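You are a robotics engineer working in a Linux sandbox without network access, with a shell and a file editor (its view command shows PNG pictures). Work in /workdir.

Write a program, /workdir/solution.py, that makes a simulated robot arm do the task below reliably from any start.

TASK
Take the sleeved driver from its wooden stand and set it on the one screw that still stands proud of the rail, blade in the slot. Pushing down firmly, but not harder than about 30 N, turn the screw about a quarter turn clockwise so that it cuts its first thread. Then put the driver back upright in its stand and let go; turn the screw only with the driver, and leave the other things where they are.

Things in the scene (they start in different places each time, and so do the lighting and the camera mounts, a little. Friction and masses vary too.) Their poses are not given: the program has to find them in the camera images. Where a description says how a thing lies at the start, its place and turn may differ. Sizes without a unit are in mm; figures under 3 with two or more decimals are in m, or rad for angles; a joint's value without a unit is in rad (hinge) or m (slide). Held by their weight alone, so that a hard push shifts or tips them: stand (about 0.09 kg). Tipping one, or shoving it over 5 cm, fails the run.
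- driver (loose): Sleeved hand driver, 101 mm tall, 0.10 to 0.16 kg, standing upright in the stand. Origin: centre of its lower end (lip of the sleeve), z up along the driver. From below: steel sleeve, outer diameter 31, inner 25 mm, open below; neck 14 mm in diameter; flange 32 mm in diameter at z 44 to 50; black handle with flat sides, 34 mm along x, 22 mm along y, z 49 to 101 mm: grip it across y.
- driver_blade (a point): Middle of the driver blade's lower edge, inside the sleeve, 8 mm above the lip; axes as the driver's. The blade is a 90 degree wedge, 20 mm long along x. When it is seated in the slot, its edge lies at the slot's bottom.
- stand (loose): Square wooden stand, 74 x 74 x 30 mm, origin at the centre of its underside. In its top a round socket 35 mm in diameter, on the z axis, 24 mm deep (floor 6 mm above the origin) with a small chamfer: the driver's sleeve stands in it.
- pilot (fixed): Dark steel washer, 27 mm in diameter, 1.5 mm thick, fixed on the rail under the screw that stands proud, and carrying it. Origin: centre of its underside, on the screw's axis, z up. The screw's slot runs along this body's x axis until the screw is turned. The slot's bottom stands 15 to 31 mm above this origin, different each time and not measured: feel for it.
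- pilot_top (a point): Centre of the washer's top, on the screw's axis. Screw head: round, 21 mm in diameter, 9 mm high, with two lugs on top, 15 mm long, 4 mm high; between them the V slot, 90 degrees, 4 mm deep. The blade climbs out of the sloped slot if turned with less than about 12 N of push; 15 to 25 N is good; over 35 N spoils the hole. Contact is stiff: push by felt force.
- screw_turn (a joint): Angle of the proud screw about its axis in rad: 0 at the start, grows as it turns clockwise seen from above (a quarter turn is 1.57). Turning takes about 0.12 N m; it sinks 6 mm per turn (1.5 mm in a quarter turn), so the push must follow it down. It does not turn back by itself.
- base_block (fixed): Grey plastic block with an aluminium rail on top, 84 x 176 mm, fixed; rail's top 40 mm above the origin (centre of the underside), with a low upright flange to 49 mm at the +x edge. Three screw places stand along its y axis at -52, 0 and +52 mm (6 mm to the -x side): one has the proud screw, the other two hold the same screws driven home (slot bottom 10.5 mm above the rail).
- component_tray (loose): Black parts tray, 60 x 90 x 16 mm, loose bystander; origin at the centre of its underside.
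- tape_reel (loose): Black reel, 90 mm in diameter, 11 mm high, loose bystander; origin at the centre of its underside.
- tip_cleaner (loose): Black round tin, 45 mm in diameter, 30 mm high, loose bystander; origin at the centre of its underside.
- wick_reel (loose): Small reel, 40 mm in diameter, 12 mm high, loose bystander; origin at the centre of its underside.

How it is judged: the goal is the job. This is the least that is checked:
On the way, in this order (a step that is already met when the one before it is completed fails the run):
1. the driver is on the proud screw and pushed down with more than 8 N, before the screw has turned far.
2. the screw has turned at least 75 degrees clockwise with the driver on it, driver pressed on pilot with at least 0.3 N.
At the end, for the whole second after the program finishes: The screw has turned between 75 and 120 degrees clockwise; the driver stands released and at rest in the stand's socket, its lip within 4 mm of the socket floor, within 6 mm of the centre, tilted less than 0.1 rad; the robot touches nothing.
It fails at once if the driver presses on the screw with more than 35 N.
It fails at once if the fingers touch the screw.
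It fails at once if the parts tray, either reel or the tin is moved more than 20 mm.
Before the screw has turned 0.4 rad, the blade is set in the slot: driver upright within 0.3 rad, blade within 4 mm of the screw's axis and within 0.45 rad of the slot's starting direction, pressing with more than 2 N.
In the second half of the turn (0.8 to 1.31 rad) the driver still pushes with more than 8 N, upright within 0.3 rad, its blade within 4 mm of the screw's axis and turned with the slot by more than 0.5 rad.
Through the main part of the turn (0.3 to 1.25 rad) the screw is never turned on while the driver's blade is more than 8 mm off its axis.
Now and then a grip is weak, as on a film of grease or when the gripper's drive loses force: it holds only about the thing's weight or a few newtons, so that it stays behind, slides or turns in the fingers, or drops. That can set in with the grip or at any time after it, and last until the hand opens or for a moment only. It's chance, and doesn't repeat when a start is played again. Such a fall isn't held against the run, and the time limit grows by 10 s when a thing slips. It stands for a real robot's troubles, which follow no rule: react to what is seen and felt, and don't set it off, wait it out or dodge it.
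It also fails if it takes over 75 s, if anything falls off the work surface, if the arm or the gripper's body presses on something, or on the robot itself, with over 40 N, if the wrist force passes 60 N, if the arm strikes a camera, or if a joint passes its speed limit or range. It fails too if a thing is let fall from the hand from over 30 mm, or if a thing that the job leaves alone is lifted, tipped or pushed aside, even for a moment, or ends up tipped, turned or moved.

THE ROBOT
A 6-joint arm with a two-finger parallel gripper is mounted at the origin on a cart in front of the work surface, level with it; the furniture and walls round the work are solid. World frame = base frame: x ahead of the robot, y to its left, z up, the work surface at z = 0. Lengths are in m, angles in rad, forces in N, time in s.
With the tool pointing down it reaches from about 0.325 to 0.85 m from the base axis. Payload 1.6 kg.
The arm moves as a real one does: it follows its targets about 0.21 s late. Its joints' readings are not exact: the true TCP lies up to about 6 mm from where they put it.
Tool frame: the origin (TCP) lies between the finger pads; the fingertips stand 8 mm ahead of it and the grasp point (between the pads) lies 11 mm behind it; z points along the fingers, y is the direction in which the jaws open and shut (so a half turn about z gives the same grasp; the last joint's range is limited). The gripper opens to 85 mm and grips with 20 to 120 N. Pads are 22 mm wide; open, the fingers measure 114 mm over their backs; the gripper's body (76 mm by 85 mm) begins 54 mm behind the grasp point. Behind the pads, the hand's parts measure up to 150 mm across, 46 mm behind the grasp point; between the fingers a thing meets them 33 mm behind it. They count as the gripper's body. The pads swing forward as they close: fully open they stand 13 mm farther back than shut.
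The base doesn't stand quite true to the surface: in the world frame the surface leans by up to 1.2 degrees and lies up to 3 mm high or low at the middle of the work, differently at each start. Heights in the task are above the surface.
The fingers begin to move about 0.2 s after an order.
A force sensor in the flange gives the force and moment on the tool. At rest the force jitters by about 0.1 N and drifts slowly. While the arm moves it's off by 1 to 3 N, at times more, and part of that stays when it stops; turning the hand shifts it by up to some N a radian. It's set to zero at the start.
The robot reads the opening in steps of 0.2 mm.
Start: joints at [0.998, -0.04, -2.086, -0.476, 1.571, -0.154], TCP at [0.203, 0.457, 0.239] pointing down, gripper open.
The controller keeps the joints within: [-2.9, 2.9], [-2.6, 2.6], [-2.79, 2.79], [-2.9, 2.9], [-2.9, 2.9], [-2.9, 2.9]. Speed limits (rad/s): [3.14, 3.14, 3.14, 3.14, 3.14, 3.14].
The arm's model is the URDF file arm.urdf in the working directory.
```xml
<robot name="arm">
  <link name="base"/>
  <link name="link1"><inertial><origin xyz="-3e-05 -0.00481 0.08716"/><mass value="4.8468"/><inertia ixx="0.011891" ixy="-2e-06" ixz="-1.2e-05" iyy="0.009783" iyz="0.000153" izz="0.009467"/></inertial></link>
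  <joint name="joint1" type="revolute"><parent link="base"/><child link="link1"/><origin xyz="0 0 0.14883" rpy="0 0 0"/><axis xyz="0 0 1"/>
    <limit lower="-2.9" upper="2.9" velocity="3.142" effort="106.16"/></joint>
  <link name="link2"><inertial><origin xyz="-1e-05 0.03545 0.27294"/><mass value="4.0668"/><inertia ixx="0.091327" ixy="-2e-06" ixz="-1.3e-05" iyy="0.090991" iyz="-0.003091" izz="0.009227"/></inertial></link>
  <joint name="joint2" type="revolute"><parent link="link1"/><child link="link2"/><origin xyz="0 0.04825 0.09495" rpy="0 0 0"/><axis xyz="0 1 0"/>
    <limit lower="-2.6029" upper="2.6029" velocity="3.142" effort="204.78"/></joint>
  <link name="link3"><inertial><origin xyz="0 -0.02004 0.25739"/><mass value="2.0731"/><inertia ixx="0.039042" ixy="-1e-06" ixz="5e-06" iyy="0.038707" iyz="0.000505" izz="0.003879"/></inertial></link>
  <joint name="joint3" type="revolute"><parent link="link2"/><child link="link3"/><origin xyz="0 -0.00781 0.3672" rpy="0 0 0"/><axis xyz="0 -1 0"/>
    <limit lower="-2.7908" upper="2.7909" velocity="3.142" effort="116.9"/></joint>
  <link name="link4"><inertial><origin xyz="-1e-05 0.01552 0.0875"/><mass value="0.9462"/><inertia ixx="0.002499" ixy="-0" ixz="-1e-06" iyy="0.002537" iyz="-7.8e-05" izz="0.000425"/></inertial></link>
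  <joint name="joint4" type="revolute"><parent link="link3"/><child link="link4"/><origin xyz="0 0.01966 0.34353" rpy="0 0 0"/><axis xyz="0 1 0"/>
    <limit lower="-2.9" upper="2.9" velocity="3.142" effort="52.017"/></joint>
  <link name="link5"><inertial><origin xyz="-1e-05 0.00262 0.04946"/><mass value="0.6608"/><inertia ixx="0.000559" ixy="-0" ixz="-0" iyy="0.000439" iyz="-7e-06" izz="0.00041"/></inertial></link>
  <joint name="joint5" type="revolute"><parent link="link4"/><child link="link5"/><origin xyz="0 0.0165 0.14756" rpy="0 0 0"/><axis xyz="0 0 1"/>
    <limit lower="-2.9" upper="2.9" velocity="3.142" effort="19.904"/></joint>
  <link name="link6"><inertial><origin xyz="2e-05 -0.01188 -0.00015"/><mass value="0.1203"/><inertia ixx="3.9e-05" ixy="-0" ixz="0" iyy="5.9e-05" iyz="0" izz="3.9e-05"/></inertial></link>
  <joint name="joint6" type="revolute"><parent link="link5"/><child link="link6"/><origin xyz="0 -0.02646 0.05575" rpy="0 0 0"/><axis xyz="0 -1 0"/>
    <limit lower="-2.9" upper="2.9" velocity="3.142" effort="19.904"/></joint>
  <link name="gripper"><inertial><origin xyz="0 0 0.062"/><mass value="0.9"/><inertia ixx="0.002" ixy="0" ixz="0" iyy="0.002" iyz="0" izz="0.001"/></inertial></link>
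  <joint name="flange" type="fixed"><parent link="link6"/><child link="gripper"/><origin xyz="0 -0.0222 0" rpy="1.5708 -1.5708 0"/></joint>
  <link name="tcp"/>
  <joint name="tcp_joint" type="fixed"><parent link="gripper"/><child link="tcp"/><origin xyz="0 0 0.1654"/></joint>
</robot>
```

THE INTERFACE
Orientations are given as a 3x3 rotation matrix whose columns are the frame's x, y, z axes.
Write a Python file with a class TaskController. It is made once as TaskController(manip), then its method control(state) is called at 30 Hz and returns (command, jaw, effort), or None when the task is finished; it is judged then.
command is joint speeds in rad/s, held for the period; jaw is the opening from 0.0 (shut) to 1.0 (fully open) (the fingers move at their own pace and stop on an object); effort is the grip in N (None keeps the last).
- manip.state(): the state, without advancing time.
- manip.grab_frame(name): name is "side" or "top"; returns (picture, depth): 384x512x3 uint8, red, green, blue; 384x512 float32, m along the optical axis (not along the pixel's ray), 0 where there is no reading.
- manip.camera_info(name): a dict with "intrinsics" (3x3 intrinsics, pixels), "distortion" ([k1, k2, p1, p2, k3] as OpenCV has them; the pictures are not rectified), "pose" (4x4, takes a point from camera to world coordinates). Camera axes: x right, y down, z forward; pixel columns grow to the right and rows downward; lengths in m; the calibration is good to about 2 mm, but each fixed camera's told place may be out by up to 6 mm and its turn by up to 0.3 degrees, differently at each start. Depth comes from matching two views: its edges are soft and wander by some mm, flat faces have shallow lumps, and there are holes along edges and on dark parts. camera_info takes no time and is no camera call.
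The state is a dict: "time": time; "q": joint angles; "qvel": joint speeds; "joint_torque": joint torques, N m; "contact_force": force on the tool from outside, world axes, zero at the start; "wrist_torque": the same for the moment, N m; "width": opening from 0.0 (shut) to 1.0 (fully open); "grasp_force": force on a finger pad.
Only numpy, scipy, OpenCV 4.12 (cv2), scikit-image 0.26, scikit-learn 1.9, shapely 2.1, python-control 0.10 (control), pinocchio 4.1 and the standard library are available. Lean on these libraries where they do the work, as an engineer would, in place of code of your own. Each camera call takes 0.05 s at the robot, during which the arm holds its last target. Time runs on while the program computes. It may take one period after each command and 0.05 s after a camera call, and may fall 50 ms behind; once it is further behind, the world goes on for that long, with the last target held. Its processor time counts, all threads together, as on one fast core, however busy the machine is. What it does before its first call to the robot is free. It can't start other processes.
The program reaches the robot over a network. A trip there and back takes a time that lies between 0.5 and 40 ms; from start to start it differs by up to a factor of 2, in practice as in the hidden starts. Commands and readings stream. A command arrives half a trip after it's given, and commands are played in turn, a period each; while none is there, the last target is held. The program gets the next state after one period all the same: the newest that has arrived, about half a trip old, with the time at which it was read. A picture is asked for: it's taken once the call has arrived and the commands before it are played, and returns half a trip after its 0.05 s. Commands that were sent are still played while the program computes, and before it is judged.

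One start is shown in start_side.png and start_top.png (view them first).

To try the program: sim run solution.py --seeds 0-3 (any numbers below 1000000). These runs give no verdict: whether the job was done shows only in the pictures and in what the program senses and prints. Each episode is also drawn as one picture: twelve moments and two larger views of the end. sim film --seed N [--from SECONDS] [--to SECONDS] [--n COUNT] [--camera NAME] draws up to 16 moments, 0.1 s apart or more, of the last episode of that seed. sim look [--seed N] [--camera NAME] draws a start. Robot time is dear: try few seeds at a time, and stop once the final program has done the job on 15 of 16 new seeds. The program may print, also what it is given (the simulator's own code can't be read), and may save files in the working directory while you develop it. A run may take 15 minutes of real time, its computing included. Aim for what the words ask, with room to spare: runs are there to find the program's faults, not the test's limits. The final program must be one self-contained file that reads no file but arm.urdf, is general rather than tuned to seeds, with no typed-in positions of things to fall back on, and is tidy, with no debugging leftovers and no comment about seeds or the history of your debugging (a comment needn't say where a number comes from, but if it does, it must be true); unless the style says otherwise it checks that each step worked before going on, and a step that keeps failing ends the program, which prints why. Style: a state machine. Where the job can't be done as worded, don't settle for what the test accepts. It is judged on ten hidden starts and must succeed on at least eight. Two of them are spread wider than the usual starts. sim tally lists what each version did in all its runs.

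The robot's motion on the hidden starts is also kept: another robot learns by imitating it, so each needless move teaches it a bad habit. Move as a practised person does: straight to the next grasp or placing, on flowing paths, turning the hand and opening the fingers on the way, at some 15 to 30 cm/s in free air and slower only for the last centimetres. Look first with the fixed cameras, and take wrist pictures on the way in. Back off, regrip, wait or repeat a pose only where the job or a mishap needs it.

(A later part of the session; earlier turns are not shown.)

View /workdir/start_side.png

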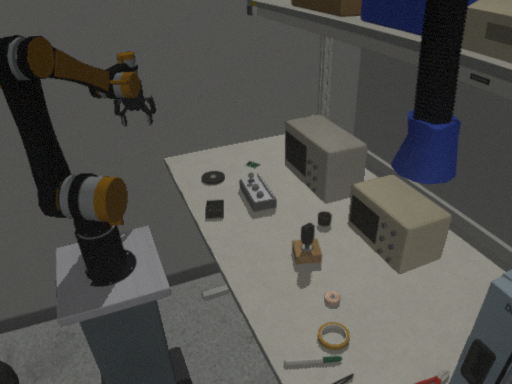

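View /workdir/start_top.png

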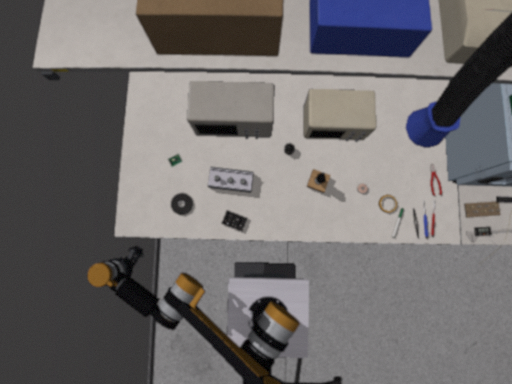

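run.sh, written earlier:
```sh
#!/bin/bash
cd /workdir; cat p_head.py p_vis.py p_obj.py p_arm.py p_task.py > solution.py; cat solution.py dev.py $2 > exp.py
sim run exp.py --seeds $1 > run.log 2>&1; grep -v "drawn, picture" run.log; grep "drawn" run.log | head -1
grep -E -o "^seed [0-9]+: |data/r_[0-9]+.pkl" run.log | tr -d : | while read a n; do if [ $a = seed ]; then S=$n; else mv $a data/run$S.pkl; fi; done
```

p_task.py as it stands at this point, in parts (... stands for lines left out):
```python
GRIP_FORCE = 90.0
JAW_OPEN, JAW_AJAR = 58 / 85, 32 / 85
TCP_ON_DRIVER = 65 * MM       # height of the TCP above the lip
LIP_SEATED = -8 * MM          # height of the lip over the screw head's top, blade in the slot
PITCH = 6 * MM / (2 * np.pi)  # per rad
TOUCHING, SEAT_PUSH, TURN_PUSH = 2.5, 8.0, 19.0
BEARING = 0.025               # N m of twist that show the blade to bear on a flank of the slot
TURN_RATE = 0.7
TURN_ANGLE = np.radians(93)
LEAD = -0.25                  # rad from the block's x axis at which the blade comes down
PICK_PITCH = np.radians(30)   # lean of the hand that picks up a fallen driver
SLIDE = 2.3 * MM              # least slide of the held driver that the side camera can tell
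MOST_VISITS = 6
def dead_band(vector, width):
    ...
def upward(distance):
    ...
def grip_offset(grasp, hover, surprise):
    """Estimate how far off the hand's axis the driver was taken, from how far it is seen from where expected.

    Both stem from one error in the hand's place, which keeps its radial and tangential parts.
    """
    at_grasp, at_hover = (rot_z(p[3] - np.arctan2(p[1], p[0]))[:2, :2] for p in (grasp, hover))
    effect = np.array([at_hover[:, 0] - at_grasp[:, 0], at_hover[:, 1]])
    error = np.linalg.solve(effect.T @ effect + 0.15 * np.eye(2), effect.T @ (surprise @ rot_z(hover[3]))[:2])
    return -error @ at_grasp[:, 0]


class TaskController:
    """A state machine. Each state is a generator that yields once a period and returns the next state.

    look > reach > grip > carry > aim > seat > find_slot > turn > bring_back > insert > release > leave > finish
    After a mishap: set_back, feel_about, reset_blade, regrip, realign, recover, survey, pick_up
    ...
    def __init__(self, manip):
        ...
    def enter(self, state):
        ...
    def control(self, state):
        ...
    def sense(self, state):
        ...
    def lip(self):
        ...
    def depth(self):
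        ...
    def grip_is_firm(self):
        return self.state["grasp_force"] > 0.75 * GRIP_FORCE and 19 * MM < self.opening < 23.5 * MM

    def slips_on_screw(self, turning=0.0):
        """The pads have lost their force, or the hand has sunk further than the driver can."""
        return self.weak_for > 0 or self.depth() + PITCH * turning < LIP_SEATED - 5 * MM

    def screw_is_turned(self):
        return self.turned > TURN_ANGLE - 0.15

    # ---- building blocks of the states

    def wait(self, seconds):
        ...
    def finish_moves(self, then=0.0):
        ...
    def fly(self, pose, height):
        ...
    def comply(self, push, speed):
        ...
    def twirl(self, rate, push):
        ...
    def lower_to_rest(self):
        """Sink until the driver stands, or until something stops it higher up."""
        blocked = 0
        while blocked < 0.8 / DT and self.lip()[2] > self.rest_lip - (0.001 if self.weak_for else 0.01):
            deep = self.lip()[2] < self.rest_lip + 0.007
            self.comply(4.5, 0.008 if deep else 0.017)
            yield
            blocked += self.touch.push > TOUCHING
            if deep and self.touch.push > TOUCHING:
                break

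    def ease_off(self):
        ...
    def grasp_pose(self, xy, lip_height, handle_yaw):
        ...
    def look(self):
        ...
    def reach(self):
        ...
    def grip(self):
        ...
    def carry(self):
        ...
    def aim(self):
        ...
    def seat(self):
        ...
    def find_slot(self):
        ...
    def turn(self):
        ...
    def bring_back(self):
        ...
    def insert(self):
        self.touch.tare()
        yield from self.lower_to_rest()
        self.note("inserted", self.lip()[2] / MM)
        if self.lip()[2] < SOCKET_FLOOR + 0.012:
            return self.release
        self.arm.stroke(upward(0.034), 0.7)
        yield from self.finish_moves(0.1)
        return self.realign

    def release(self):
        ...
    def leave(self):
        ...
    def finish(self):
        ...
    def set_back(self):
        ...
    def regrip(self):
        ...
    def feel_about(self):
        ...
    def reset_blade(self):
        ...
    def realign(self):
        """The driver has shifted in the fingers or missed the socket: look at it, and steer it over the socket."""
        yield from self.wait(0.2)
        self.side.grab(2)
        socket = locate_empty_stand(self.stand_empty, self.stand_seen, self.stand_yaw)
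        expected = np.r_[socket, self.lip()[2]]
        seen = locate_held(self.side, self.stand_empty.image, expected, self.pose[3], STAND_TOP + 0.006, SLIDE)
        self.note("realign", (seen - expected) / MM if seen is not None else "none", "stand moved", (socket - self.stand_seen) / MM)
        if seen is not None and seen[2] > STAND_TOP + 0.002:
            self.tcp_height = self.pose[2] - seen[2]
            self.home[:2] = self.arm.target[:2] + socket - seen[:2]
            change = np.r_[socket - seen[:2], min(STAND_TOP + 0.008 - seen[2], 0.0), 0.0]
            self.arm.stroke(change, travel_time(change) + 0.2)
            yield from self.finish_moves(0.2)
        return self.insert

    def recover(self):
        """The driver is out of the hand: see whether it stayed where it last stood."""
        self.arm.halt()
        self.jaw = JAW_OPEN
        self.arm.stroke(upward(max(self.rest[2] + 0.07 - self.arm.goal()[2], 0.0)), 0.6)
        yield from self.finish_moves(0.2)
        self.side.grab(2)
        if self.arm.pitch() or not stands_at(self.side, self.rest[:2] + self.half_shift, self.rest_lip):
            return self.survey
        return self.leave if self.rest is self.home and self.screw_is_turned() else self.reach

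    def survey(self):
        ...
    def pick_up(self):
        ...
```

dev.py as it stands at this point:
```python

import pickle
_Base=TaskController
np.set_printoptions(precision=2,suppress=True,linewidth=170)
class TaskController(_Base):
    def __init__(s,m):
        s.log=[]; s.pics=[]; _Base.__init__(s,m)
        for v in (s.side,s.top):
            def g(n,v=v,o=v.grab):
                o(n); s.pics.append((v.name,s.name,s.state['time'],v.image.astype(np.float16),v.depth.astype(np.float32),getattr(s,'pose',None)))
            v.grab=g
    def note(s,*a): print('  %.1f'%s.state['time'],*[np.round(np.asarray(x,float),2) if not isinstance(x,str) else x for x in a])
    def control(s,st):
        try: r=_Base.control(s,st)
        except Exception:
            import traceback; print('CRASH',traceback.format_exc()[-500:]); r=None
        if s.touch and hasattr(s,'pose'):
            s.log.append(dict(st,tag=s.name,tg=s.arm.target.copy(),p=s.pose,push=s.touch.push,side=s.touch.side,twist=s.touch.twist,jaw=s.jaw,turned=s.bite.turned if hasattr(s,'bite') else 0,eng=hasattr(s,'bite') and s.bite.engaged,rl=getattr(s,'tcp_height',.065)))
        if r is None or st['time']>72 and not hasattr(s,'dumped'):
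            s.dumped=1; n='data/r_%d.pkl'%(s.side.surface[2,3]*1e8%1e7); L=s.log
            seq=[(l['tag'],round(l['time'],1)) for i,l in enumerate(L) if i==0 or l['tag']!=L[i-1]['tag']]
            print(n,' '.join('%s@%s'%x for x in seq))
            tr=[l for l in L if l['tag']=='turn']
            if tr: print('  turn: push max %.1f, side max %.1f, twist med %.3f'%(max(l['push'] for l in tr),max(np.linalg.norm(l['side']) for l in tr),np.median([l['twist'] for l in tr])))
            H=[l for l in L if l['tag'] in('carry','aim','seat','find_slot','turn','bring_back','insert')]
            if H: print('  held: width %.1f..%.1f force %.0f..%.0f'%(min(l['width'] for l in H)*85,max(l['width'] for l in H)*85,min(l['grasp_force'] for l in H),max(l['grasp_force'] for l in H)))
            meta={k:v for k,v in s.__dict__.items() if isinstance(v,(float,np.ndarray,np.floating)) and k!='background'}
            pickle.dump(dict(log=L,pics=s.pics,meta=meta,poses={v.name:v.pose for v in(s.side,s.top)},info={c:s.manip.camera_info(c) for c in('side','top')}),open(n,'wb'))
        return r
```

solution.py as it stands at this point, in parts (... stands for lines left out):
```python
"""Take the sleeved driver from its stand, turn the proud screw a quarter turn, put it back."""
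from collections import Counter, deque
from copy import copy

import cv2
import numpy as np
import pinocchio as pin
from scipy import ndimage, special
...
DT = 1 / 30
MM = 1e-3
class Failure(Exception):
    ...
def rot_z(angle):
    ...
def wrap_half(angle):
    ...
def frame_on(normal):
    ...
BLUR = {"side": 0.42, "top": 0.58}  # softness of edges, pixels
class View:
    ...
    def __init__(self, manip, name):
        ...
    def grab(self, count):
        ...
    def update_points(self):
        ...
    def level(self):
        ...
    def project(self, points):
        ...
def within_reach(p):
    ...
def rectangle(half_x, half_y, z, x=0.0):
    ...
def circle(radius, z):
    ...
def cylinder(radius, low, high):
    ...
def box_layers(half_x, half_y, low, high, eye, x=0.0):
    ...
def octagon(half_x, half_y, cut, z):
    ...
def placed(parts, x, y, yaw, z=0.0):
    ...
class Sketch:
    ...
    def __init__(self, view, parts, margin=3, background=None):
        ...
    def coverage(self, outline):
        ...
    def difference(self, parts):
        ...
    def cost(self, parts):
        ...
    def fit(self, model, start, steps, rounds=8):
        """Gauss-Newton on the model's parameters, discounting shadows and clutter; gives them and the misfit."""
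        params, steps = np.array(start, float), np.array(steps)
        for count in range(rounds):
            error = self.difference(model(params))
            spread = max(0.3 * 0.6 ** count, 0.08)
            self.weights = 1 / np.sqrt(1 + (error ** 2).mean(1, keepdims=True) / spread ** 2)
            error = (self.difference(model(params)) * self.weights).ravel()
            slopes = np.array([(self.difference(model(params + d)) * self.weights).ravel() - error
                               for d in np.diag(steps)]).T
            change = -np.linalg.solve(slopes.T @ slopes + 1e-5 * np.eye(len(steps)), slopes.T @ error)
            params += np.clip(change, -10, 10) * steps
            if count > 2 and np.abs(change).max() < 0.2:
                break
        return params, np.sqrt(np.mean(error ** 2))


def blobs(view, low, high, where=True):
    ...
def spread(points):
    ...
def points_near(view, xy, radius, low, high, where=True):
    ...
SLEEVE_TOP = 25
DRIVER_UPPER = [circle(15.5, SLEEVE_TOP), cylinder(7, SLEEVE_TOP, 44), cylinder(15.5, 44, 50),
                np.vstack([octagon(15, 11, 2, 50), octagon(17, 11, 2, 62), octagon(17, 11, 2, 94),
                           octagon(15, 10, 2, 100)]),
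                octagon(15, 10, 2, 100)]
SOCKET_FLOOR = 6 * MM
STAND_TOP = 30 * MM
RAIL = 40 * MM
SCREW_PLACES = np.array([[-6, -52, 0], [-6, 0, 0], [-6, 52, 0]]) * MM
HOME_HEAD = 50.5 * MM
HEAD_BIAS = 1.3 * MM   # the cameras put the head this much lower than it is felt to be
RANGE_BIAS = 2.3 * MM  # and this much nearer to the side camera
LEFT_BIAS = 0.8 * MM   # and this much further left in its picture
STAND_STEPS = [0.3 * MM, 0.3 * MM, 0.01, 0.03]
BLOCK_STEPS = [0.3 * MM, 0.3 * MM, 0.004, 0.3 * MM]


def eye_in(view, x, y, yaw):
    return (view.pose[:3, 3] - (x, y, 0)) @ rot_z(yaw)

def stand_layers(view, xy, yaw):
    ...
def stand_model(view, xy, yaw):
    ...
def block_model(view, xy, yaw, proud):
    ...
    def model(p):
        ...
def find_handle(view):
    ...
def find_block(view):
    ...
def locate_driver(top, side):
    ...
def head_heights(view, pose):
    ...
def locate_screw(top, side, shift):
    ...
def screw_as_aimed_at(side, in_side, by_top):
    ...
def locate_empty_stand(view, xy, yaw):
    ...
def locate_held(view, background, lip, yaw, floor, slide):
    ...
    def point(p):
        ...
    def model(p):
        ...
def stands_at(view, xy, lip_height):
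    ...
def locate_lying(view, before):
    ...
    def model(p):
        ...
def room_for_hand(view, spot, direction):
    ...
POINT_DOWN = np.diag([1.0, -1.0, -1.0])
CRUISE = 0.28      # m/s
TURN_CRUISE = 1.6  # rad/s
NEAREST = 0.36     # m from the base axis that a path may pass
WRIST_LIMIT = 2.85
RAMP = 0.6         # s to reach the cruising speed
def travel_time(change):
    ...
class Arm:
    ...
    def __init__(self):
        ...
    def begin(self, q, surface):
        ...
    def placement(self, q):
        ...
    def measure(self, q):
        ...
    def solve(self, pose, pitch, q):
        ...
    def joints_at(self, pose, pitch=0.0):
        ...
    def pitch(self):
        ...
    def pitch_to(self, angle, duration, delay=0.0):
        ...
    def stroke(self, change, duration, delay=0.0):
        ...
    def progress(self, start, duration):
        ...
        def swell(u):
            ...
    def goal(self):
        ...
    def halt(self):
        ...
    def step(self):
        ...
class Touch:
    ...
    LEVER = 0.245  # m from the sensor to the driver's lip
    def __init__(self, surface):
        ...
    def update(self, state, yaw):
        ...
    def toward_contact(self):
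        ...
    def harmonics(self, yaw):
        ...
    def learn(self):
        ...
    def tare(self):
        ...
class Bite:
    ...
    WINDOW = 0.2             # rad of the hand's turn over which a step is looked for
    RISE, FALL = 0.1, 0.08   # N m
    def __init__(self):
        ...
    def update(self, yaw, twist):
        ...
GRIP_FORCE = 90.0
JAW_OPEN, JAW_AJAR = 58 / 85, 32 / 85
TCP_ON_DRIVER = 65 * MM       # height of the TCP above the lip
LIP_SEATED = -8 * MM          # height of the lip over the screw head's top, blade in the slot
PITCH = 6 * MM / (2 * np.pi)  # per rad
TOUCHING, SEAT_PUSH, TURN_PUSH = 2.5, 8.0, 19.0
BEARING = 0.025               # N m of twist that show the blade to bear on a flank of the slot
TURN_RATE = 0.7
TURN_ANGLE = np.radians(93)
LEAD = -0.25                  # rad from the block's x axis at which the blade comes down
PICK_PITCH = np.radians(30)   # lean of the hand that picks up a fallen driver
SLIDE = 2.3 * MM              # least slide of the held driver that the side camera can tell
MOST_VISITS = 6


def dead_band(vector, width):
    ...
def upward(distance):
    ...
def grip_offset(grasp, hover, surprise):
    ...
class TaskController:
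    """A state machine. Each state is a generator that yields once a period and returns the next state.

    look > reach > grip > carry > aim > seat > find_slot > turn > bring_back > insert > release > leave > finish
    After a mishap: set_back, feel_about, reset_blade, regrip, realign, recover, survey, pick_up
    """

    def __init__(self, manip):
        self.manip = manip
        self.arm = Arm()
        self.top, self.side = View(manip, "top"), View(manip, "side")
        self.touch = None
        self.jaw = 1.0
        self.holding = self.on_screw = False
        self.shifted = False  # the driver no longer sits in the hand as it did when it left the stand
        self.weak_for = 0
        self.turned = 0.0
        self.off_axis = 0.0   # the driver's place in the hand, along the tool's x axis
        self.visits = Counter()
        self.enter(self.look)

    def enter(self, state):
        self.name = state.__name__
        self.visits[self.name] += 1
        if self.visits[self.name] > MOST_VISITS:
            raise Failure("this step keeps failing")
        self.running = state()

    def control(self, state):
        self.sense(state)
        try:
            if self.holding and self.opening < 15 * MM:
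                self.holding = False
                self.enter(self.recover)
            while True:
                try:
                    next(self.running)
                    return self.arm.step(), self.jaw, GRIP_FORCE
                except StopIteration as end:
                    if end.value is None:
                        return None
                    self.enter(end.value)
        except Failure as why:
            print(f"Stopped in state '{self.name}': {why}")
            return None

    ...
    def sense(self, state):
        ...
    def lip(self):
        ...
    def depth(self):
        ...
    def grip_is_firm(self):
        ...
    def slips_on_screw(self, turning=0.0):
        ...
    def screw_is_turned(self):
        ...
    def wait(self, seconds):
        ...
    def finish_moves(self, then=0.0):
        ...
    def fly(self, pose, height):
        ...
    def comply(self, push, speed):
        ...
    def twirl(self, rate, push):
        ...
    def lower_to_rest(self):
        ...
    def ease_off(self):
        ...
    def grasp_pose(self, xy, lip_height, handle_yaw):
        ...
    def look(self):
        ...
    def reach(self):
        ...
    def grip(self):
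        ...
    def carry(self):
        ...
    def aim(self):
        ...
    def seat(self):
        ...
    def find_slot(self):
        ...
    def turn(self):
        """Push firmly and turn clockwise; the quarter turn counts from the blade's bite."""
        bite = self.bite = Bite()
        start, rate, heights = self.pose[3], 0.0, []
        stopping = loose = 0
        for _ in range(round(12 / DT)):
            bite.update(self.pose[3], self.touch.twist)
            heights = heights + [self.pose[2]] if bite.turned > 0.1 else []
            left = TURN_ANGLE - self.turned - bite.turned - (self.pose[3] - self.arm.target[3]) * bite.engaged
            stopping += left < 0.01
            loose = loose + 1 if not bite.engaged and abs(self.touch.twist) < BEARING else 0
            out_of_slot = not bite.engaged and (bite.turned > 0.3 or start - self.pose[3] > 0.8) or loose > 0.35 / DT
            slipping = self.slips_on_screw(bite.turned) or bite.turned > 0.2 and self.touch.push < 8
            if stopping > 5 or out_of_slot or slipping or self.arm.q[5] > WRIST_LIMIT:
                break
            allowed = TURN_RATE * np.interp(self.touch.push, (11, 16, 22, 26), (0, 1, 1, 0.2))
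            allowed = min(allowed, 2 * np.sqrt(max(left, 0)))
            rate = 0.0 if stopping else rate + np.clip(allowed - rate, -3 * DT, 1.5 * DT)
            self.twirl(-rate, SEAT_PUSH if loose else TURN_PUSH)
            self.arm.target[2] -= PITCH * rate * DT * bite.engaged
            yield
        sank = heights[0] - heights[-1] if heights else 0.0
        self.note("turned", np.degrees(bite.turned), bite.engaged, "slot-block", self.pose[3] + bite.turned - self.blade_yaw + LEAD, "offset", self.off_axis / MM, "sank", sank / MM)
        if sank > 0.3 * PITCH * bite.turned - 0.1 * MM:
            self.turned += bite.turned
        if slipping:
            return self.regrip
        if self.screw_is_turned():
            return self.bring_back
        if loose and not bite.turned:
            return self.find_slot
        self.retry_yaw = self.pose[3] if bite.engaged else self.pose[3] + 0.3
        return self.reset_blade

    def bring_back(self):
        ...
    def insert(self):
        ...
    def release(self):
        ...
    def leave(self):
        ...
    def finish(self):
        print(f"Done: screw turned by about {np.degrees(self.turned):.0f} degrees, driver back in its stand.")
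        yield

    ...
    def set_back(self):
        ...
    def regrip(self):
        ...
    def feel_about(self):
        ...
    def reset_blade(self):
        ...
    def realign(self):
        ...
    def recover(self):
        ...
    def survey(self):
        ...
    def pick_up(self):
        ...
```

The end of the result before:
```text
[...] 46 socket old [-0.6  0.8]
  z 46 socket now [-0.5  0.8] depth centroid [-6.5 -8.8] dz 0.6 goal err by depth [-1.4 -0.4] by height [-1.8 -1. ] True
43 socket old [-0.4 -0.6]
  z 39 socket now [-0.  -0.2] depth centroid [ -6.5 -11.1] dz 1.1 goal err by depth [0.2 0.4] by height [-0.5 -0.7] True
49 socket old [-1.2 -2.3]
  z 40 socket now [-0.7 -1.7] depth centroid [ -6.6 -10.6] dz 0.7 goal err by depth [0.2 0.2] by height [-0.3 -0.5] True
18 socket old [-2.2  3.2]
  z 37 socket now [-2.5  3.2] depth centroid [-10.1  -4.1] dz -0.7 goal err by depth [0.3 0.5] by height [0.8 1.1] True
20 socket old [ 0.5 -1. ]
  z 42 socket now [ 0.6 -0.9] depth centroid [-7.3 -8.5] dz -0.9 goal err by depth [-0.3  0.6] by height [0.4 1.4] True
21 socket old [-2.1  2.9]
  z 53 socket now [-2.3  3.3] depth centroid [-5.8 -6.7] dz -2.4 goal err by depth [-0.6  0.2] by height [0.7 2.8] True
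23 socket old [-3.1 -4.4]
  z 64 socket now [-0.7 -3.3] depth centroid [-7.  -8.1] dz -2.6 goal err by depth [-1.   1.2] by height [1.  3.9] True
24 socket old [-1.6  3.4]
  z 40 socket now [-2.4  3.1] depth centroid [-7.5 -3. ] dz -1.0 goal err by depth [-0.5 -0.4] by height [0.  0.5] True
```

```bash
cd /workdir && python3 - <<'E'
def sub(f,a,b):
    s=open(f).read(); assert s.count(a)==1,(f,a,s.count(a)); open(f,'w').write(s.replace(a,b))
T='p_task.py'
sub(T,'''        if self.lip()[2] < SOCKET_FLOOR + 0.012:
            return self.release
        self.arm.stroke(upward(0.034), 0.7)
''','''        if self.is_in_socket():
            return self.release
        if self.visits["realign"] > self.visits["feel_for_socket"]:
            return self.feel_for_socket
        self.arm.stroke(upward(0.034), 0.7)
''')
sub(T,'''    def screw_is_turned(self):''','''    def is_in_socket(self):
        return self.lip()[2] < SOCKET_FLOOR + 0.012

    def screw_is_turned(self):''')
sub(T,'''    def recover(self):''','''    def feel_for_socket(self):
        """Steered by sight, the lip has still landed on the socket's rim: try round that spot until it goes in."""
        centre, rim = self.home[:2].copy(), self.pose[2]
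        sight = centre - self.side.pose[:2, 3]
        for angle in np.arctan2(sight[1], sight[0]) + np.radians([0, 180, 60, 240, 120, 300]):
            self.home[:2] = centre + 3.5 * MM * rot_z(angle)[:2, 0]
            self.arm.stroke(upward(rim + 0.003 - self.arm.goal()[2]), 0.3)
            self.arm.stroke(np.r_[self.home[:2] - self.arm.goal()[:2], 0.0, 0.0], 0.4, 0.2)
            yield from self.finish_moves(0.1)
            yield from self.lower_to_rest()
            self.note("probe", self.lip()[2] / MM)
            if self.is_in_socket():
                return self.release
        self.arm.stroke(upward(0.034), 0.7)
        yield from self.finish_moves(0.1)
        return self.realign

    def recover(self):''')
sub(T,'STAND_TOP + 0.006, SLIDE)','STAND_TOP + 0.006, 2 * SLIDE)')
sub(T,'blocked < 0.8 / DT','blocked < 0.6 / DT')
sub(T,'reset_blade, regrip, realign, recover,','reset_blade, regrip, realign, feel_for_socket, recover,')
E
./run.sh 50,42 x3.py; ./run.sh 25 x2.py
```

```text
seed 50: ran (31.77 s, 0.4 s of it while the program computed)
  peaks (forces smoothed over 0.04 s; joint_speed as a share of its limit): {'wrist_N': 24.45, 'joint_speed': 0.5}
  printed:
    inject at 0.7608970893576044
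      7.5 held [ 2.15 -5.84 -0.18]
      7.5 offset guess 5.34
      10.0 seat depth -5.44 twist 0.37
      12.1 found -8.0 yaw 0.79
      14.6 turned 45.35 1.0 slot-block 0.49 offset 7.18 sank 0.44
      19.2 seat depth -8.19 twist 1.31
      19.5 found -8.16 yaw -0.04
      22.2 turned 45.65 1.0 slot-block -0.39 offset 7.53 sank 0.61
      25.6 realign [ 1.96  0.53 -1.88] stand moved [-0.54 -0.16]
      28.9 inserted 4.34
    Done: screw turned by about 91 degrees, driver back in its stand.
    data/r_374944.pkl look@0.0 reach@0.7 grip@4.3 carry@4.9 aim@7.5 seat@8.1 find_slot@10.0 turn@12.1 regrip@14.6 grip@15.6 seat@16.0 regrip@16.3 grip@17.3 seat@17.9 find_slot@19.2 turn@19.5 bring_back@22.2 realign@25.4 insert@26.4 release@28.9 leave@29.3 finish@30.3
      turn: push max 25.1, side max 6.9, twist med 0.121
      held: width 20.8..21.8 force 5..91
seed 42: ran (28.22 s, 0.32 s of it while the program computed)
  peaks (forces smoothed over 0.04 s; joint_speed as a share of its limit): {'wrist_N': 25.02, 'joint_speed': 0.52}
  printed:
    inject at 0.3870399796403945
      7.6 held [-1.2  -4.37  0.47]
      11.8 seat depth -8.05 twist -0.65
      12.1 found -7.94 yaw 0.03
      13.8 turned 24.08 1.0 slot-block -0.3 offset -1.15 sank 0.38
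      15.9 seat depth -8.05 twist 0.2
      16.4 found -7.87 yaw -0.39
      18.9 turned 67.01 1.0 slot-block -0.77 offset -2.79 sank 0.98
      22.4 realign [-0.16 -0.35  0.14] stand moved [-2.15 -2.55]
      25.4 inserted 6.47
    Done: screw turned by about 91 degrees, driver back in its stand.
    data/r_782871.pkl look@0.0 reach@0.7 grip@4.3 carry@4.8 aim@7.6 seat@8.2 regrip@10.2 grip@11.3 seat@11.6 find_slot@11.8 turn@12.1 regrip@13.8 grip@14.8 seat@15.4 find_slot@15.9 turn@16.4 bring_back@18.9 realign@22.2 insert@23.2 release@25.4 leave@25.8 finish@26.8
      turn: push max 23.5, side max 5.2, twist med 0.155
      held: width 21.0..21.5 force 31..91
2 run
seed 42 drawn, picture: /workdir/pics/film_137_42.png
seed 25: ran (37.02 s, 0.32 s of it while the program computed)
  peaks (forces smoothed over 0.04 s; joint_speed as a share of its limit): {'wrist_N': 18.88, 'joint_speed': 0.65}
  printed:
      7.6 held [-1.31 -4.03 -0.02]
      7.6 offset guess 3.75
      10.2 seat depth -7.78 twist 4.76
      11.2 found -9.31 yaw 0.31
      14.4 turned 91.16 1.0 slot-block 0.0 offset 4.37 sank 1.43
      DROP in bring_back 15.6583
      19.1 lying [ 484.35 -227.95] 4.84
      25.3 realign [-3.43 13.88 -7.62] stand moved [  1.06 -16.44]
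      27.7 inserted 26.61
      29.6 probe 25.25
      31.4 probe 27.29
      34.2 probe 4.83
    Done: screw turned by about 91 degrees, driver back in its stand.
    data/r_1303272.pkl look@0.0 reach@0.7 grip@4.7 carry@5.2 aim@7.6 seat@8.1 find_slot@10.2 turn@11.2 bring_back@14.4 recover@16.3 survey@17.1 pick_up@19.1 realign@25.1 insert@26.2 feel_for_socket@27.7 release@34.2 leave@34.5 finish@35.6
      turn: push max 20.4, side max 2.7, twist med 0.133
      held: width 17.4..31.4 force 0..91
1 run
seed 25 drawn, picture: /workdir/pics/film_138_25.png
```

```bash
cd /workdir && cp p_task.py p_task_notes.py && python3 - <<'E'
import re
def sub(f,a,b):
    s=open(f).read(); assert s.count(a)==1,(f,a,s.count(a)); open(f,'w').write(s.replace(a,b))
T='p_task.py'; O='p_obj.py'
s=open(T).read(); s=re.sub(r'^ *self\.note\(.*\n','',s,flags=re.M); s=s.replace('bite = self.bite = Bite()','bite = Bite()')
s=re.sub(r'self\.visits\[("\w+")\]',r'self.steps.count(\1)',s); open(T,'w').write(s)
sub(T,'''        self.turned = 0.0
        self.off_axis''','''        self.turned = self.sunk = 0.0
        self.off_axis''')
sub(T,'self.visits = Counter()','self.steps = []')
sub(T,'''        self.name = state.__name__
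        self.visits[self.name] += 1
        if self.visits[self.name] > MOST_VISITS:''','''        self.steps.append(state.__name__)
        if self.steps.count(state.__name__) > MOST_VISITS:''')
sub(T,'''            print(f"Stopped in state '{self.name}': {why}")''','''            print(f"Stopped in state '{self.steps[-1]}': {why}.\\nSteps:", *self.steps)''')
sub(T,'''            self.turned += bite.turned
''','''            self.turned += bite.turned
            self.sunk += sank
''')
sub(T,'''        print(f"Done: screw turned by about {np.degrees(self.turned):.0f} degrees, driver back in its stand.")''',
'''        print(f"Done: the screw was felt to turn {np.degrees(self.turned):.0f} degrees and sink {self.sunk / MM:.1f} mm;",
              "the driver is back in its stand.\\nSteps:", *self.steps)''')
sub(T,'''        if sank > 0.3 * PITCH * bite.turned - 0.1 * MM:''','''        if sank > 0.3 * PITCH * bite.turned - 0.1 * MM:  # a screw that really turns also goes down''')
sub(T,'''    def __init__(self, manip):
        self.manip = manip
        self.arm = Arm()''','''    def __init__(self, manip):
        self.manip = manip
        self.arm = Arm()''')
sub(T,'''        self.weak_for = 0
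''','''        self.weak_for = 0     # periods for which the grip has been weak
''')
sub(T,'''LEAD = -0.25                  # rad from the block's x axis at which the blade comes down''',
'''LEAD = -0.25                  # rad from the block's x axis at which the blade lands; the slot is sought from there''')
for name,doc in dict(look='Find the driver and the proud screw with both cameras, and choose the hand\'s poses.',
  reach='Bring the open hand down round the handle.', grip='Close on the handle and wait for a firm hold.',
  carry='Lift the driver and bring it over the screw.', aim='See where the sleeve really is, and steer it onto the screw\'s axis.',
  bring_back='Lift the driver off the screw and bring it over its stand.', insert='Lower the sleeve into the socket.',
  release='Open the fingers.', leave='Rise clear of the handle, and check that the driver stands.').items():
    sub(T,'    def %s(self):\n'%name,'    def %s(self):\n        """%s"""\n'%(name,doc))
sub(O,'''HEAD_BIAS = 1.3 * MM   # the cameras put the head this much lower than it is felt to be
RANGE_BIAS = 2.3 * MM  # and this much nearer to the side camera
LEFT_BIAS = 0.8 * MM   # and this much further left in its picture
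''','''# On average the head is seen lower, nearer to the side camera and further to its left than the driver finds it.
HEAD_BIAS, RANGE_BIAS, LEFT_BIAS = 1.3 * MM, 2.3 * MM, 0.8 * MM
''')
sub('p_head.py','from collections import Counter, deque','from collections import deque')
sub('p_vis.py','''            spread = max(0.3 * 0.6 ** count, 0.08)
            self.weights = 1 / np.sqrt(1 + (error ** 2).mean(1, keepdims=True) / spread ** 2)''','''            tolerance = max(0.3 * 0.6 ** count, 0.08)
            self.weights = 1 / np.sqrt(1 + (error ** 2).mean(1, keepdims=True) / tolerance ** 2)''')
d=open('dev.py').read().replace("class TaskController(_Base):\n","class TaskController(_Base):\n    name=property(lambda s:s.steps[-1])\n"); open('dev.py','w').write(d)
E
cat p_head.py p_vis.py p_obj.py p_arm.py p_task.py > solution.py; awk 'length>120{print FILENAME": "FNR": "length}' solution.py; grep -n -i -E "note\(|seed|debug|visits\b|self\.name" solution.py; python3 -m pyflakes solution.py 2>&1 | head; wc -l solution.py; sed -n '/- the task$/,/- the states after/p' solution.py; grep -n -B3 -A2 '^# -----' solution.py
```

```text
solution.py: 1011: 122
44:        self.manip, self.name = manip, name
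55:        frames = [self.manip.grab_frame(self.name) for _ in range(count)]
70:            raise Failure(f"the {self.name} camera does not see the work surface")
616:MOST_VISITS = 6
661:        if self.steps.count(state.__name__) > MOST_VISITS:
1160 solution.py
# ---------------------------------------------------------------- the task

GRIP_FORCE = 90.0
JAW_OPEN, JAW_AJAR = 58 / 85, 32 / 85
TCP_ON_DRIVER = 65 * MM       # height of the TCP above the lip
LIP_SEATED = -8 * MM          # height of the lip over the screw head's top, blade in the slot
PITCH = 6 * MM / (2 * np.pi)  # per rad
TOUCHING, SEAT_PUSH, TURN_PUSH = 2.5, 8.0, 19.0
BEARING = 0.025               # N m of twist that show the blade to bear on a flank of the slot
TURN_RATE = 0.7
TURN_ANGLE = np.radians(93)
LEAD = -0.25                  # rad from the block's x axis at which the blade lands; the slot is sought from there
PICK_PITCH = np.radians(30)   # lean of the hand that picks up a fallen driver
SLIDE = 2.3 * MM              # least slide of the held driver that the side camera can tell
MOST_VISITS = 6


def dead_band(vector, width):
    return vector * max(0.0, 1 - width / (np.linalg.norm(vector) + 1e-9))


def upward(distance):
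    return np.array([0.0, 0.0, distance, 0.0])


def grip_offset(grasp, hover, surprise):
    """Estimate how far off the hand's axis the driver was taken, from how far it is seen from where expected.

    Both stem from one error in the hand's place, which keeps its radial and tangential parts.
    """
    at_grasp, at_hover = (rot_z(p[3] - np.arctan2(p[1], p[0]))[:2, :2] for p in (grasp, hover))
    effect = np.array([at_hover[:, 0] - at_grasp[:, 0], at_hover[:, 1]])
    error = np.linalg.solve(effect.T @ effect + 0.15 * np.eye(2), effect.T @ (surprise @ rot_z(hover[3]))[:2])
    return -error @ at_grasp[:, 0]


class TaskController:
    """A state machine. Each state is a generator that yields once a period and returns the next state.

    look > reach > grip > carry > aim > seat > find_slot > turn > bring_back > insert > release > leave > finish
    After a mishap: set_back, feel_about, reset_blade, regrip, realign, feel_for_socket, recover, survey, pick_up
    """

    def __init__(self, manip):
        self.manip = manip
        self.arm = Arm()
        self.top, self.side = View(manip, "top"), View(manip, "side")
        self.touch = None
        self.jaw = 1.0
        self.holding = self.on_screw = False
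        self.shifted = False  # the driver no longer sits in the hand as it did when it left the stand
        self.weak_for = 0     # periods for which the grip has been weak
        self.turned = self.sunk = 0.0
        self.off_axis = 0.0   # the driver's place in the hand, along the tool's x axis
        self.steps = []
        self.enter(self.look)

    def enter(self, state):
        self.steps.append(state.__name__)
        if self.steps.count(state.__name__) > MOST_VISITS:
            raise Failure("this step keeps failing")
        self.running = state()

    def control(self, state):
        self.sense(state)
        try:
            if self.holding and self.opening < 15 * MM:
                self.holding = False
                self.enter(self.recover)
            while True:
                try:
                    next(self.running)
                    return self.arm.step(), self.jaw, GRIP_FORCE
                except StopIteration as end:
                    if end.value is None:
                        return None
                    self.enter(end.value)
        except Failure as why:
            print(f"Stopped in state '{self.steps[-1]}': {why}.\nSteps:", *self.steps)
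            return None

    # ---- what is felt

    def sense(self, state):
        self.state = state
        self.opening = state["width"] * 85 * MM
        if self.touch:
            self.pose = self.arm.measure(state["q"])
            self.touch.update(state, self.pose[3])
        self.weak_for = self.weak_for + 1 if self.holding and not self.grip_is_firm() else 0
        self.shifted |= self.weak_for > 0

    def lip(self):
        return self.pose[:3] - (0, 0, self.tcp_height)

    def depth(self):
        """Height of the lip over the proud screw's head."""
        return self.lip()[2] - self.head + PITCH * self.turned

    def grip_is_firm(self):
        return self.state["grasp_force"] > 0.75 * GRIP_FORCE and 19 * MM < self.opening < 23.5 * MM

    def slips_on_screw(self, turning=0.0):
        """The pads have lost their force, or the hand has sunk further than the driver can."""
        return self.weak_for > 0 or self.depth() + PITCH * turning < LIP_SEATED - 5 * MM

    def is_in_socket(self):
        return self.lip()[2] < SOCKET_FLOOR + 0.012

    def screw_is_turned(self):
        return self.turned > TURN_ANGLE - 0.15

    # ---- building blocks of the states

    def wait(self, seconds):
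        for _ in range(round(seconds / DT)):
            yield

    def finish_moves(self, then=0.0):
        while self.arm.strokes:
            if self.pose[2] > 0.135 and not self.arm.pitch():
                self.touch.learn()
            yield
        yield from self.wait(then)

    def fly(self, pose, height):
        """Start one flowing move: to a height, across, and down to the pose."""
        here = self.arm.goal()
        rise, fall = upward(height - here[2]), upward(pose[2] - height)
        across = pose - here - rise - fall
        span, start = travel_time(across), 0.0
        if rise[2] > 0:
            start = 0.6 * travel_time(rise)
            self.arm.stroke(rise, travel_time(rise))
        else:
            self.arm.stroke(rise, 0.9 * span)
        self.arm.stroke(across, span, start)
        share = -(here[:2] @ across[:2]) / (across[:2] @ across[:2] + 1e-9)
        nearest = here[:2] + share * across[:2]
        if 0.15 < share < 0.85 and np.linalg.norm(nearest) < NEAREST:
            bow = np.r_[nearest * (NEAREST / np.linalg.norm(nearest) - 1), 0, 0]
            self.arm.stroke(bow, share * span, start)
            self.arm.stroke(-bow, (1 - share) * span, start + share * span)
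        self.arm.stroke(fall, travel_time(fall) + 0.1, start + max(span - 0.4, 0.0))

    def comply(self, push, speed):
        """One period of force control: sink at a speed until touching, hold the push, give way sideways."""
        lack = push - self.touch.push
        side = dead_band(self.touch.side, 0.3) * (self.arm.pitch() == 0)
        give = np.clip(0.55 * MM * side, -0.01, 0.01)
        velocity = np.r_[give, -speed]
        if self.touch.push > TOUCHING:
            # A push also bends the arm outward, and an outward force bends it upward.
            outward = self.pose[:2] / np.linalg.norm(self.pose[:2])
            velocity[:2] -= 0.25 * MM * lack * outward
            velocity[2] = np.clip((0.25 * side @ outward - 0.45 * lack) * MM, -speed, 0.02)
        self.arm.target[:3] += velocity * DT
        return give

    def twirl(self, rate, push):
        """One period of turning about the driver's axis under a push; giving way sideways tells where that axis is."""
        give = self.comply(push, 0.006)
        tool_y = rot_z(self.arm.target[3])[:2, 1]
        self.off_axis -= 0.7 * DT * (give @ tool_y) * rate / TURN_RATE ** 2
        self.arm.target += np.r_[-self.off_axis * tool_y, 0.0, 1.0] * rate * DT

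    def lower_to_rest(self):
        """Sink until the driver stands, or until something stops it higher up."""
        blocked = 0
        while blocked < 0.6 / DT and self.lip()[2] > self.rest_lip - (0.001 if self.weak_for else 0.01):
            deep = self.lip()[2] < self.rest_lip + 0.007
            self.comply(4.5, 0.008 if deep else 0.017)
            yield
            blocked += self.touch.push > TOUCHING
            if deep and self.touch.push > TOUCHING:
                break

    def ease_off(self):
        """Take the load off the arm without moving the hand, and note where the driver rests."""
        self.rest = self.pose - self.sag
        self.arm.stroke(self.rest - self.arm.goal(), 0.4)
        self.rest_lip = self.head + LIP_SEATED - PITCH * self.turned
        self.rest[2] = self.rest_lip + TCP_ON_DRIVER - self.sag[2]
        yield from self.wait(0.3)

    def grasp_pose(self, xy, lip_height, handle_yaw):
        """Of the two ways to take the handle, the one that costs the wrist the least turning."""
        between = (self.arm.target[3] + self.blade_yaw) / 2 - 0.3
        pose = np.r_[xy, lip_height + TCP_ON_DRIVER, between + wrap_half(handle_yaw - between)]
        wrist = self.arm.joints_at(pose)[5]
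        if abs(wrist) > WRIST_LIMIT - 0.1:
            pose[3] += np.pi * np.sign(wrist)
        return pose

    # ---- the states

    def look(self):
        """Find the driver and the proud screw with both cameras, and choose the hand's poses."""
        for view in (self.top, self.side):
            view.grab(3)
            view.level()
        self.top_at_start, self.background = copy(self.top), self.side.image
        stand_top, stand_side, self.stand_yaw, handle_yaw = locate_driver(self.top, self.side)
        screw_top, screw_side, self.head, block_yaw = locate_screw(self.top, self.side, stand_side - stand_top)
        self.stand_seen = stand_side
        self.screw_seen = screw_as_aimed_at(self.side, screw_side, screw_top + stand_side - stand_top)
        surface = (self.top.surface + self.side.surface) / 2
        surface[:3, :3] = frame_on(surface[:3, 2])
        self.arm.begin(self.state["q"], surface)
        self.touch = Touch(surface)
        self.sense(self.state)
        self.screw = (screw_top + screw_side) / 2
        self.blade_yaw = wrap_half(block_yaw) + LEAD
        if self.arm.joints_at(np.r_[self.screw, 0.15, self.blade_yaw])[5] > 1.1:
            self.blade_yaw += np.pi
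        self.home = self.grasp_pose((stand_top + stand_side) / 2, SOCKET_FLOOR, handle_yaw)
        self.rest, self.rest_lip = self.home, SOCKET_FLOOR
        self.half_shift = (stand_side - stand_top) / 2  # from the top view to the arm, and from there to the side view
        yield
        return self.reach

    def reach(self):
        """Bring the open hand down round the handle."""
        self.jaw = JAW_OPEN
        self.fly(self.rest, self.rest[2] + 0.07)
        yield from self.finish_moves()
        return self.grip

    def grip(self):
        """Close on the handle and wait for a firm hold."""
        self.jaw = 0.0
        firm = 0
        for _ in range(round(1.2 / DT)):
            yield
            firm = firm + 1 if self.grip_is_firm() else 0
            if firm == 3:
                break
        else:
            if self.opening < 15 * MM:
                return self.recover
            if self.opening > 30 * MM and not self.on_screw:
                self.rest[:] = self.grasp_pose(self.rest[:2], self.rest_lip, self.rest[3] + np.pi / 2)
            return self.regrip
        self.holding, self.shifted = True, self.rest is not self.home
        self.tcp_height = self.pose[2] - self.rest_lip
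        self.off_axis *= self.on_screw
        if self.screw_is_turned():
            return self.bring_back
        return self.seat if self.on_screw else self.carry

    def carry(self):
        """Lift the driver and bring it over the screw."""
        hover = self.head + 0.03 + self.tcp_height
        self.fly(np.r_[self.screw, hover, self.blade_yaw], hover + 0.008)
        for _ in self.finish_moves(0.3):
            moved = self.arm.target - self.rest
            if self.weak_for > (0 if moved[2] < 0.04 else 6) and np.linalg.norm(moved[:2]) < 0.05:
                return self.set_back
            yield
        return self.aim

    def aim(self):
        """See where the sleeve really is, and steer it onto the screw's axis."""
        self.touch.tare()
        self.side.grab(2)
        self.stand_empty = copy(self.side)
        self.pose = self.arm.measure(self.manip.state()["q"])
        self.sag = self.pose - self.arm.target
        expected = self.lip() + np.r_[self.screw_seen - self.screw, 0]
        slide = SLIDE if self.shifted else 2 * SLIDE
        seen = locate_held(self.side, self.background, expected, self.pose[3], self.head + 0.005, slide)
        if seen is None:
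            self.shifted = True
            return self.bring_back
        if abs(seen[2] - expected[2]) > slide:
            self.tcp_height, self.shifted = self.pose[2] - seen[2], True
        elif not self.shifted and not self.off_axis:
            self.off_axis = grip_offset(self.home, self.pose, seen - expected)
        self.arm.stroke(np.r_[self.screw_seen - seen[:2], self.head + 0.008 - seen[2], 0], 0.6)
        yield from self.wait(0.45)
        return self.seat

    def seat(self):
        """Slip the sleeve over the screw's head."""
        calm = 0
        for _ in range(round(6 / DT)):
            self.comply(SEAT_PUSH, 0.009)
            yield
            landed = self.depth() < -4 * MM and self.touch.push > 3 or self.depth() < LIP_SEATED - MM
            if landed and self.slips_on_screw():
                self.on_screw = True
                return self.regrip
            calm = calm + 1 if self.touch.push > 0.75 * SEAT_PUSH and np.linalg.norm(self.touch.side) < 3 else 0
            if calm == 3:
                break
        if self.depth() > -2.7 * MM and abs(self.touch.twist) < BEARING and self.steps.count("feel_about") < 3:
            return self.feel_about
        self.on_screw = True
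        return self.find_slot

    def find_slot(self):
        """Turn back under a light push until the blade bears on the slot's flank.

        A firm push on top of the lugs can work the screw round unfelt, so none is used before this.
        """
        start, highest, rate = self.pose[3], 0.0, 0.0
        found = self.touch.twist < -1.4 * BEARING
        while not found:
            if self.slips_on_screw():
                return self.regrip
            if self.arm.q[5] < -WRIST_LIMIT or self.pose[3] - start > 1.3:
                self.retry_yaw = start - 0.4 if self.pose[3] - start > 1.3 else self.pose[3]
                return self.reset_blade
            rate = min(rate + 2 * DT, 0.55 if self.touch.push > 5 else 0.2)
            self.twirl(rate, SEAT_PUSH)
            yield
            highest = max(highest, self.touch.twist)
            rubbing = 5 * MM * np.linalg.norm(self.touch.side)  # the sleeve's drag on the head
            found = self.touch.twist < min(-1.4 * BEARING - rubbing, highest - 2.2 * BEARING)
        return self.turn

    def turn(self):
        """Push firmly and turn clockwise; the quarter turn counts from the blade's bite."""
        bite = Bite()
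        start, rate, heights = self.pose[3], 0.0, []
        stopping = loose = 0
        for _ in range(round(12 / DT)):
            bite.update(self.pose[3], self.touch.twist)
            heights = heights + [self.pose[2]] if bite.turned > 0.1 else []
            left = TURN_ANGLE - self.turned - bite.turned - (self.pose[3] - self.arm.target[3]) * bite.engaged
            stopping += left < 0.01
            loose = loose + 1 if not bite.engaged and abs(self.touch.twist) < BEARING else 0
            out_of_slot = not bite.engaged and (bite.turned > 0.3 or start - self.pose[3] > 0.8) or loose > 0.35 / DT
            slipping = self.slips_on_screw(bite.turned) or bite.turned > 0.2 and self.touch.push < 8
            if stopping > 5 or out_of_slot or slipping or self.arm.q[5] > WRIST_LIMIT:
                break
            allowed = TURN_RATE * np.interp(self.touch.push, (11, 16, 22, 26), (0, 1, 1, 0.2))
            allowed = min(allowed, 2 * np.sqrt(max(left, 0)))
            rate = 0.0 if stopping else rate + np.clip(allowed - rate, -3 * DT, 1.5 * DT)
            self.twirl(-rate, SEAT_PUSH if loose else TURN_PUSH)
            self.arm.target[2] -= PITCH * rate * DT * bite.engaged
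            yield
        sank = heights[0] - heights[-1] if heights else 0.0
        if sank > 0.3 * PITCH * bite.turned - 0.1 * MM:  # a screw that really turns also goes down
            self.turned += bite.turned
            self.sunk += sank
        if slipping:
            return self.regrip
        if self.screw_is_turned():
            return self.bring_back
        if loose and not bite.turned:
            return self.find_slot
        self.retry_yaw = self.pose[3] if bite.engaged else self.pose[3] + 0.3
        return self.reset_blade

    def bring_back(self):
        """Lift the driver off the screw and bring it over its stand."""
        if self.on_screw:
            yield from self.ease_off()
        clear = STAND_TOP + 0.008 + self.tcp_height
        self.fly(np.r_[self.home[:2], clear, self.home[3]], self.head + 0.052 + self.tcp_height)
        raised = False
        for _ in self.finish_moves(0.1):
            if self.weak_for and not raised:
                raised = True
                self.arm.stroke(upward(0.03), 0.6)
            yield
        self.on_screw = False
        self.rest, self.rest_lip = self.home, SOCKET_FLOOR
        return self.realign if self.shifted else self.insert

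    def insert(self):
        """Lower the sleeve into the socket."""
        self.touch.tare()
        yield from self.lower_to_rest()
        if self.is_in_socket():
            return self.release
        if self.steps.count("realign") > self.steps.count("feel_for_socket"):
            return self.feel_for_socket
        self.arm.stroke(upward(0.034), 0.7)
        yield from self.finish_moves(0.1)
        return self.realign

    def release(self):
        """Open the fingers."""
        self.holding = False
        self.jaw = JAW_OPEN
        self.arm.stroke(upward(0.002), 0.3)
        for _ in self.wait(1.5):
            yield
            if self.opening > 0.045:
                return self.leave if self.screw_is_turned() or self.arm.pitch() else self.regrip
        raise Failure("the fingers do not open")

    def leave(self):
        """Rise clear of the handle, and check that the driver stands."""
        self.arm.stroke(upward(self.home[2] + 0.075 - self.arm.goal()[2]), 0.8)
        if self.arm.pitch() and not self.screw_is_turned():
            self.arm.pitch_to(0.0, 1.4, 0.5)
        yield from self.finish_moves(0.2)
        self.side.grab(2)
        if not stands_at(self.side, self.stand_seen, SOCKET_FLOOR):
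            return self.survey
        if not self.screw_is_turned():
            self.home[:] = self.grasp_pose(self.home[:2], SOCKET_FLOOR, self.home[3])
            return self.reach
        return self.finish

    def finish(self):
        print(f"Done: the screw was felt to turn {np.degrees(self.turned):.0f} degrees and sink {self.sunk / MM:.1f} mm;",
              "the driver is back in its stand.\nSteps:", *self.steps)
        yield

    # ---- the states after a mishap
32-    return pin.Quaternion.FromTwoVectors(np.array([0.0, 0.0, 1.0]), normal).matrix()
33-
34-
35:# ---------------------------------------------------------------- vision
36-
37-BLUR = {"side": 0.42, "top": 0.58}  # softness of edges, pixels
--
430-    return np.sum(at_fingers | (height > 0.055) & (along > -0.02)) <= 10
431-
432-
433:# ---------------------------------------------------------------- motion
434-
435-POINT_DOWN = np.diag([1.0, -1.0, -1.0])
--
599-            self.engaged = False
600-
601-
602:# ---------------------------------------------------------------- the task
603-
604-GRIP_FORCE = 90.0
```

```bash
cd /workdir && python3 - <<'E'
def sub(f,a,b):
    s=open(f).read(); assert s.count(a)==1,(f,a,s.count(a)); open(f,'w').write(s.replace(a,b))
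sub('p_task.py','''        print(f"Done: the screw was felt to turn {np.degrees(self.turned):.0f} degrees and sink {self.sunk / MM:.1f} mm;",
              "the driver is back in its stand.\\nSteps:", *self.steps)''','''        """Say what was done."""
        print(f"Done: the screw was felt to turn {np.degrees(self.turned):.0f} degrees",
              f"and to sink {self.sunk / MM:.1f} mm; the driver is back in its stand.\\nSteps:", *self.steps)''')
E
cat p_head.py p_vis.py p_obj.py p_arm.py p_task.py > solution.py; awk 'length>120' solution.py; md5sum solution.py; sim run solution.py --seeds 200-207 2>&1 | tee final1.log
```

```text
344fab0c5a80a5af89c42207ec68b2a0  solution.py
seed 200: ran (23.78 s, 0.34 s of it while the program computed)
  peaks (forces smoothed over 0.04 s; joint_speed as a share of its limit): {'wrist_N': 21.32, 'joint_speed': 0.57}
  printed:
    Done: the screw was felt to turn 91 degrees and to sink 1.3 mm; the driver is back in its stand.
    Steps: look reach grip carry aim seat find_slot turn bring_back insert release leave finish
seed 201: ran (23.67 s, 0.3 s of it while the program computed)
  peaks (forces smoothed over 0.04 s; joint_speed as a share of its limit): {'wrist_N': 21.18, 'joint_speed': 0.57}
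  printed:
    Done: the screw was felt to turn 91 degrees and to sink 1.5 mm; the driver is back in its stand.
    Steps: look reach grip carry aim seat find_slot turn bring_back insert release leave finish
seed 202: ran (27.06 s, 0.28 s of it while the program computed)
  peaks (forces smoothed over 0.04 s; joint_speed as a share of its limit): {'wrist_N': 19.52, 'joint_speed': 0.64}
  printed:
    Done: the screw was felt to turn 91 degrees and to sink 1.4 mm; the driver is back in its stand.
    Steps: look reach grip carry set_back release regrip grip carry aim seat find_slot turn bring_back insert release leave finish
seed 203: ran (22.87 s, 0.33 s of it while the program computed)
  peaks (forces smoothed over 0.04 s; joint_speed as a share of its limit): {'wrist_N': 17.64, 'joint_speed': 0.54}
  printed:
    Done: the screw was felt to turn 91 degrees and to sink 1.4 mm; the driver is back in its stand.
    Steps: look reach grip carry aim seat find_slot turn bring_back insert release leave finish
seed 204: ran (23.6 s, 0.33 s of it while the program computed)
  peaks (forces smoothed over 0.04 s; joint_speed as a share of its limit): {'wrist_N': 21.76, 'joint_speed': 0.65}
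  printed:
    Done: the screw was felt to turn 91 degrees and to sink 1.3 mm; the driver is back in its stand.
    Steps: look reach grip carry aim seat find_slot turn bring_back insert release leave finish
seed 205: ran (30.32 s, 0.34 s of it while the program computed)
  peaks (forces smoothed over 0.04 s; joint_speed as a share of its limit): {'wrist_N': 19.59, 'joint_speed': 0.64}
  printed:
    Done: the screw was felt to turn 91 degrees and to sink 1.4 mm; the driver is back in its stand.
    Steps: look reach grip carry set_back release regrip grip carry aim seat find_slot turn bring_back insert release leave finish
seed 206: ran (23.31 s, 0.33 s of it while the program computed)
  peaks (forces smoothed over 0.04 s; joint_speed as a share of its limit): {'wrist_N': 18.91, 'joint_speed': 0.6}
  printed:
    Done: the screw was felt to turn 90 degrees and to sink 1.4 mm; the driver is back in its stand.
    Steps: look reach grip carry aim seat find_slot turn bring_back insert release leave finish
seed 207: ran (23.21 s, 0.3 s of it while the program computed)
  peaks (forces smoothed over 0.04 s; joint_speed as a share of its limit): {'wrist_N': 17.93, 'joint_speed': 0.63}
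  printed:
    Done: the screw was felt to turn 91 degrees and to sink 1.4 mm; the driver is back in its stand.
    Steps: look reach grip carry aim seat find_slot turn bring_back insert release leave finish
seed 200 drawn, picture: /workdir/pics/film_146_200.png
seed 201 drawn, picture: /workdir/pics/film_146_201.png
seed 202 drawn, picture: /workdir/pics/film_146_202.png
seed 203 drawn, picture: /workdir/pics/film_146_203.png
seed 204 drawn, picture: /workdir/pics/film_146_204.png
seed 205 drawn, picture: /workdir/pics/film_146_205.png
seed 206 drawn, picture: /workdir/pics/film_146_206.png
seed 207 drawn, picture: /workdir/pics/film_146_207.png
8 run
```

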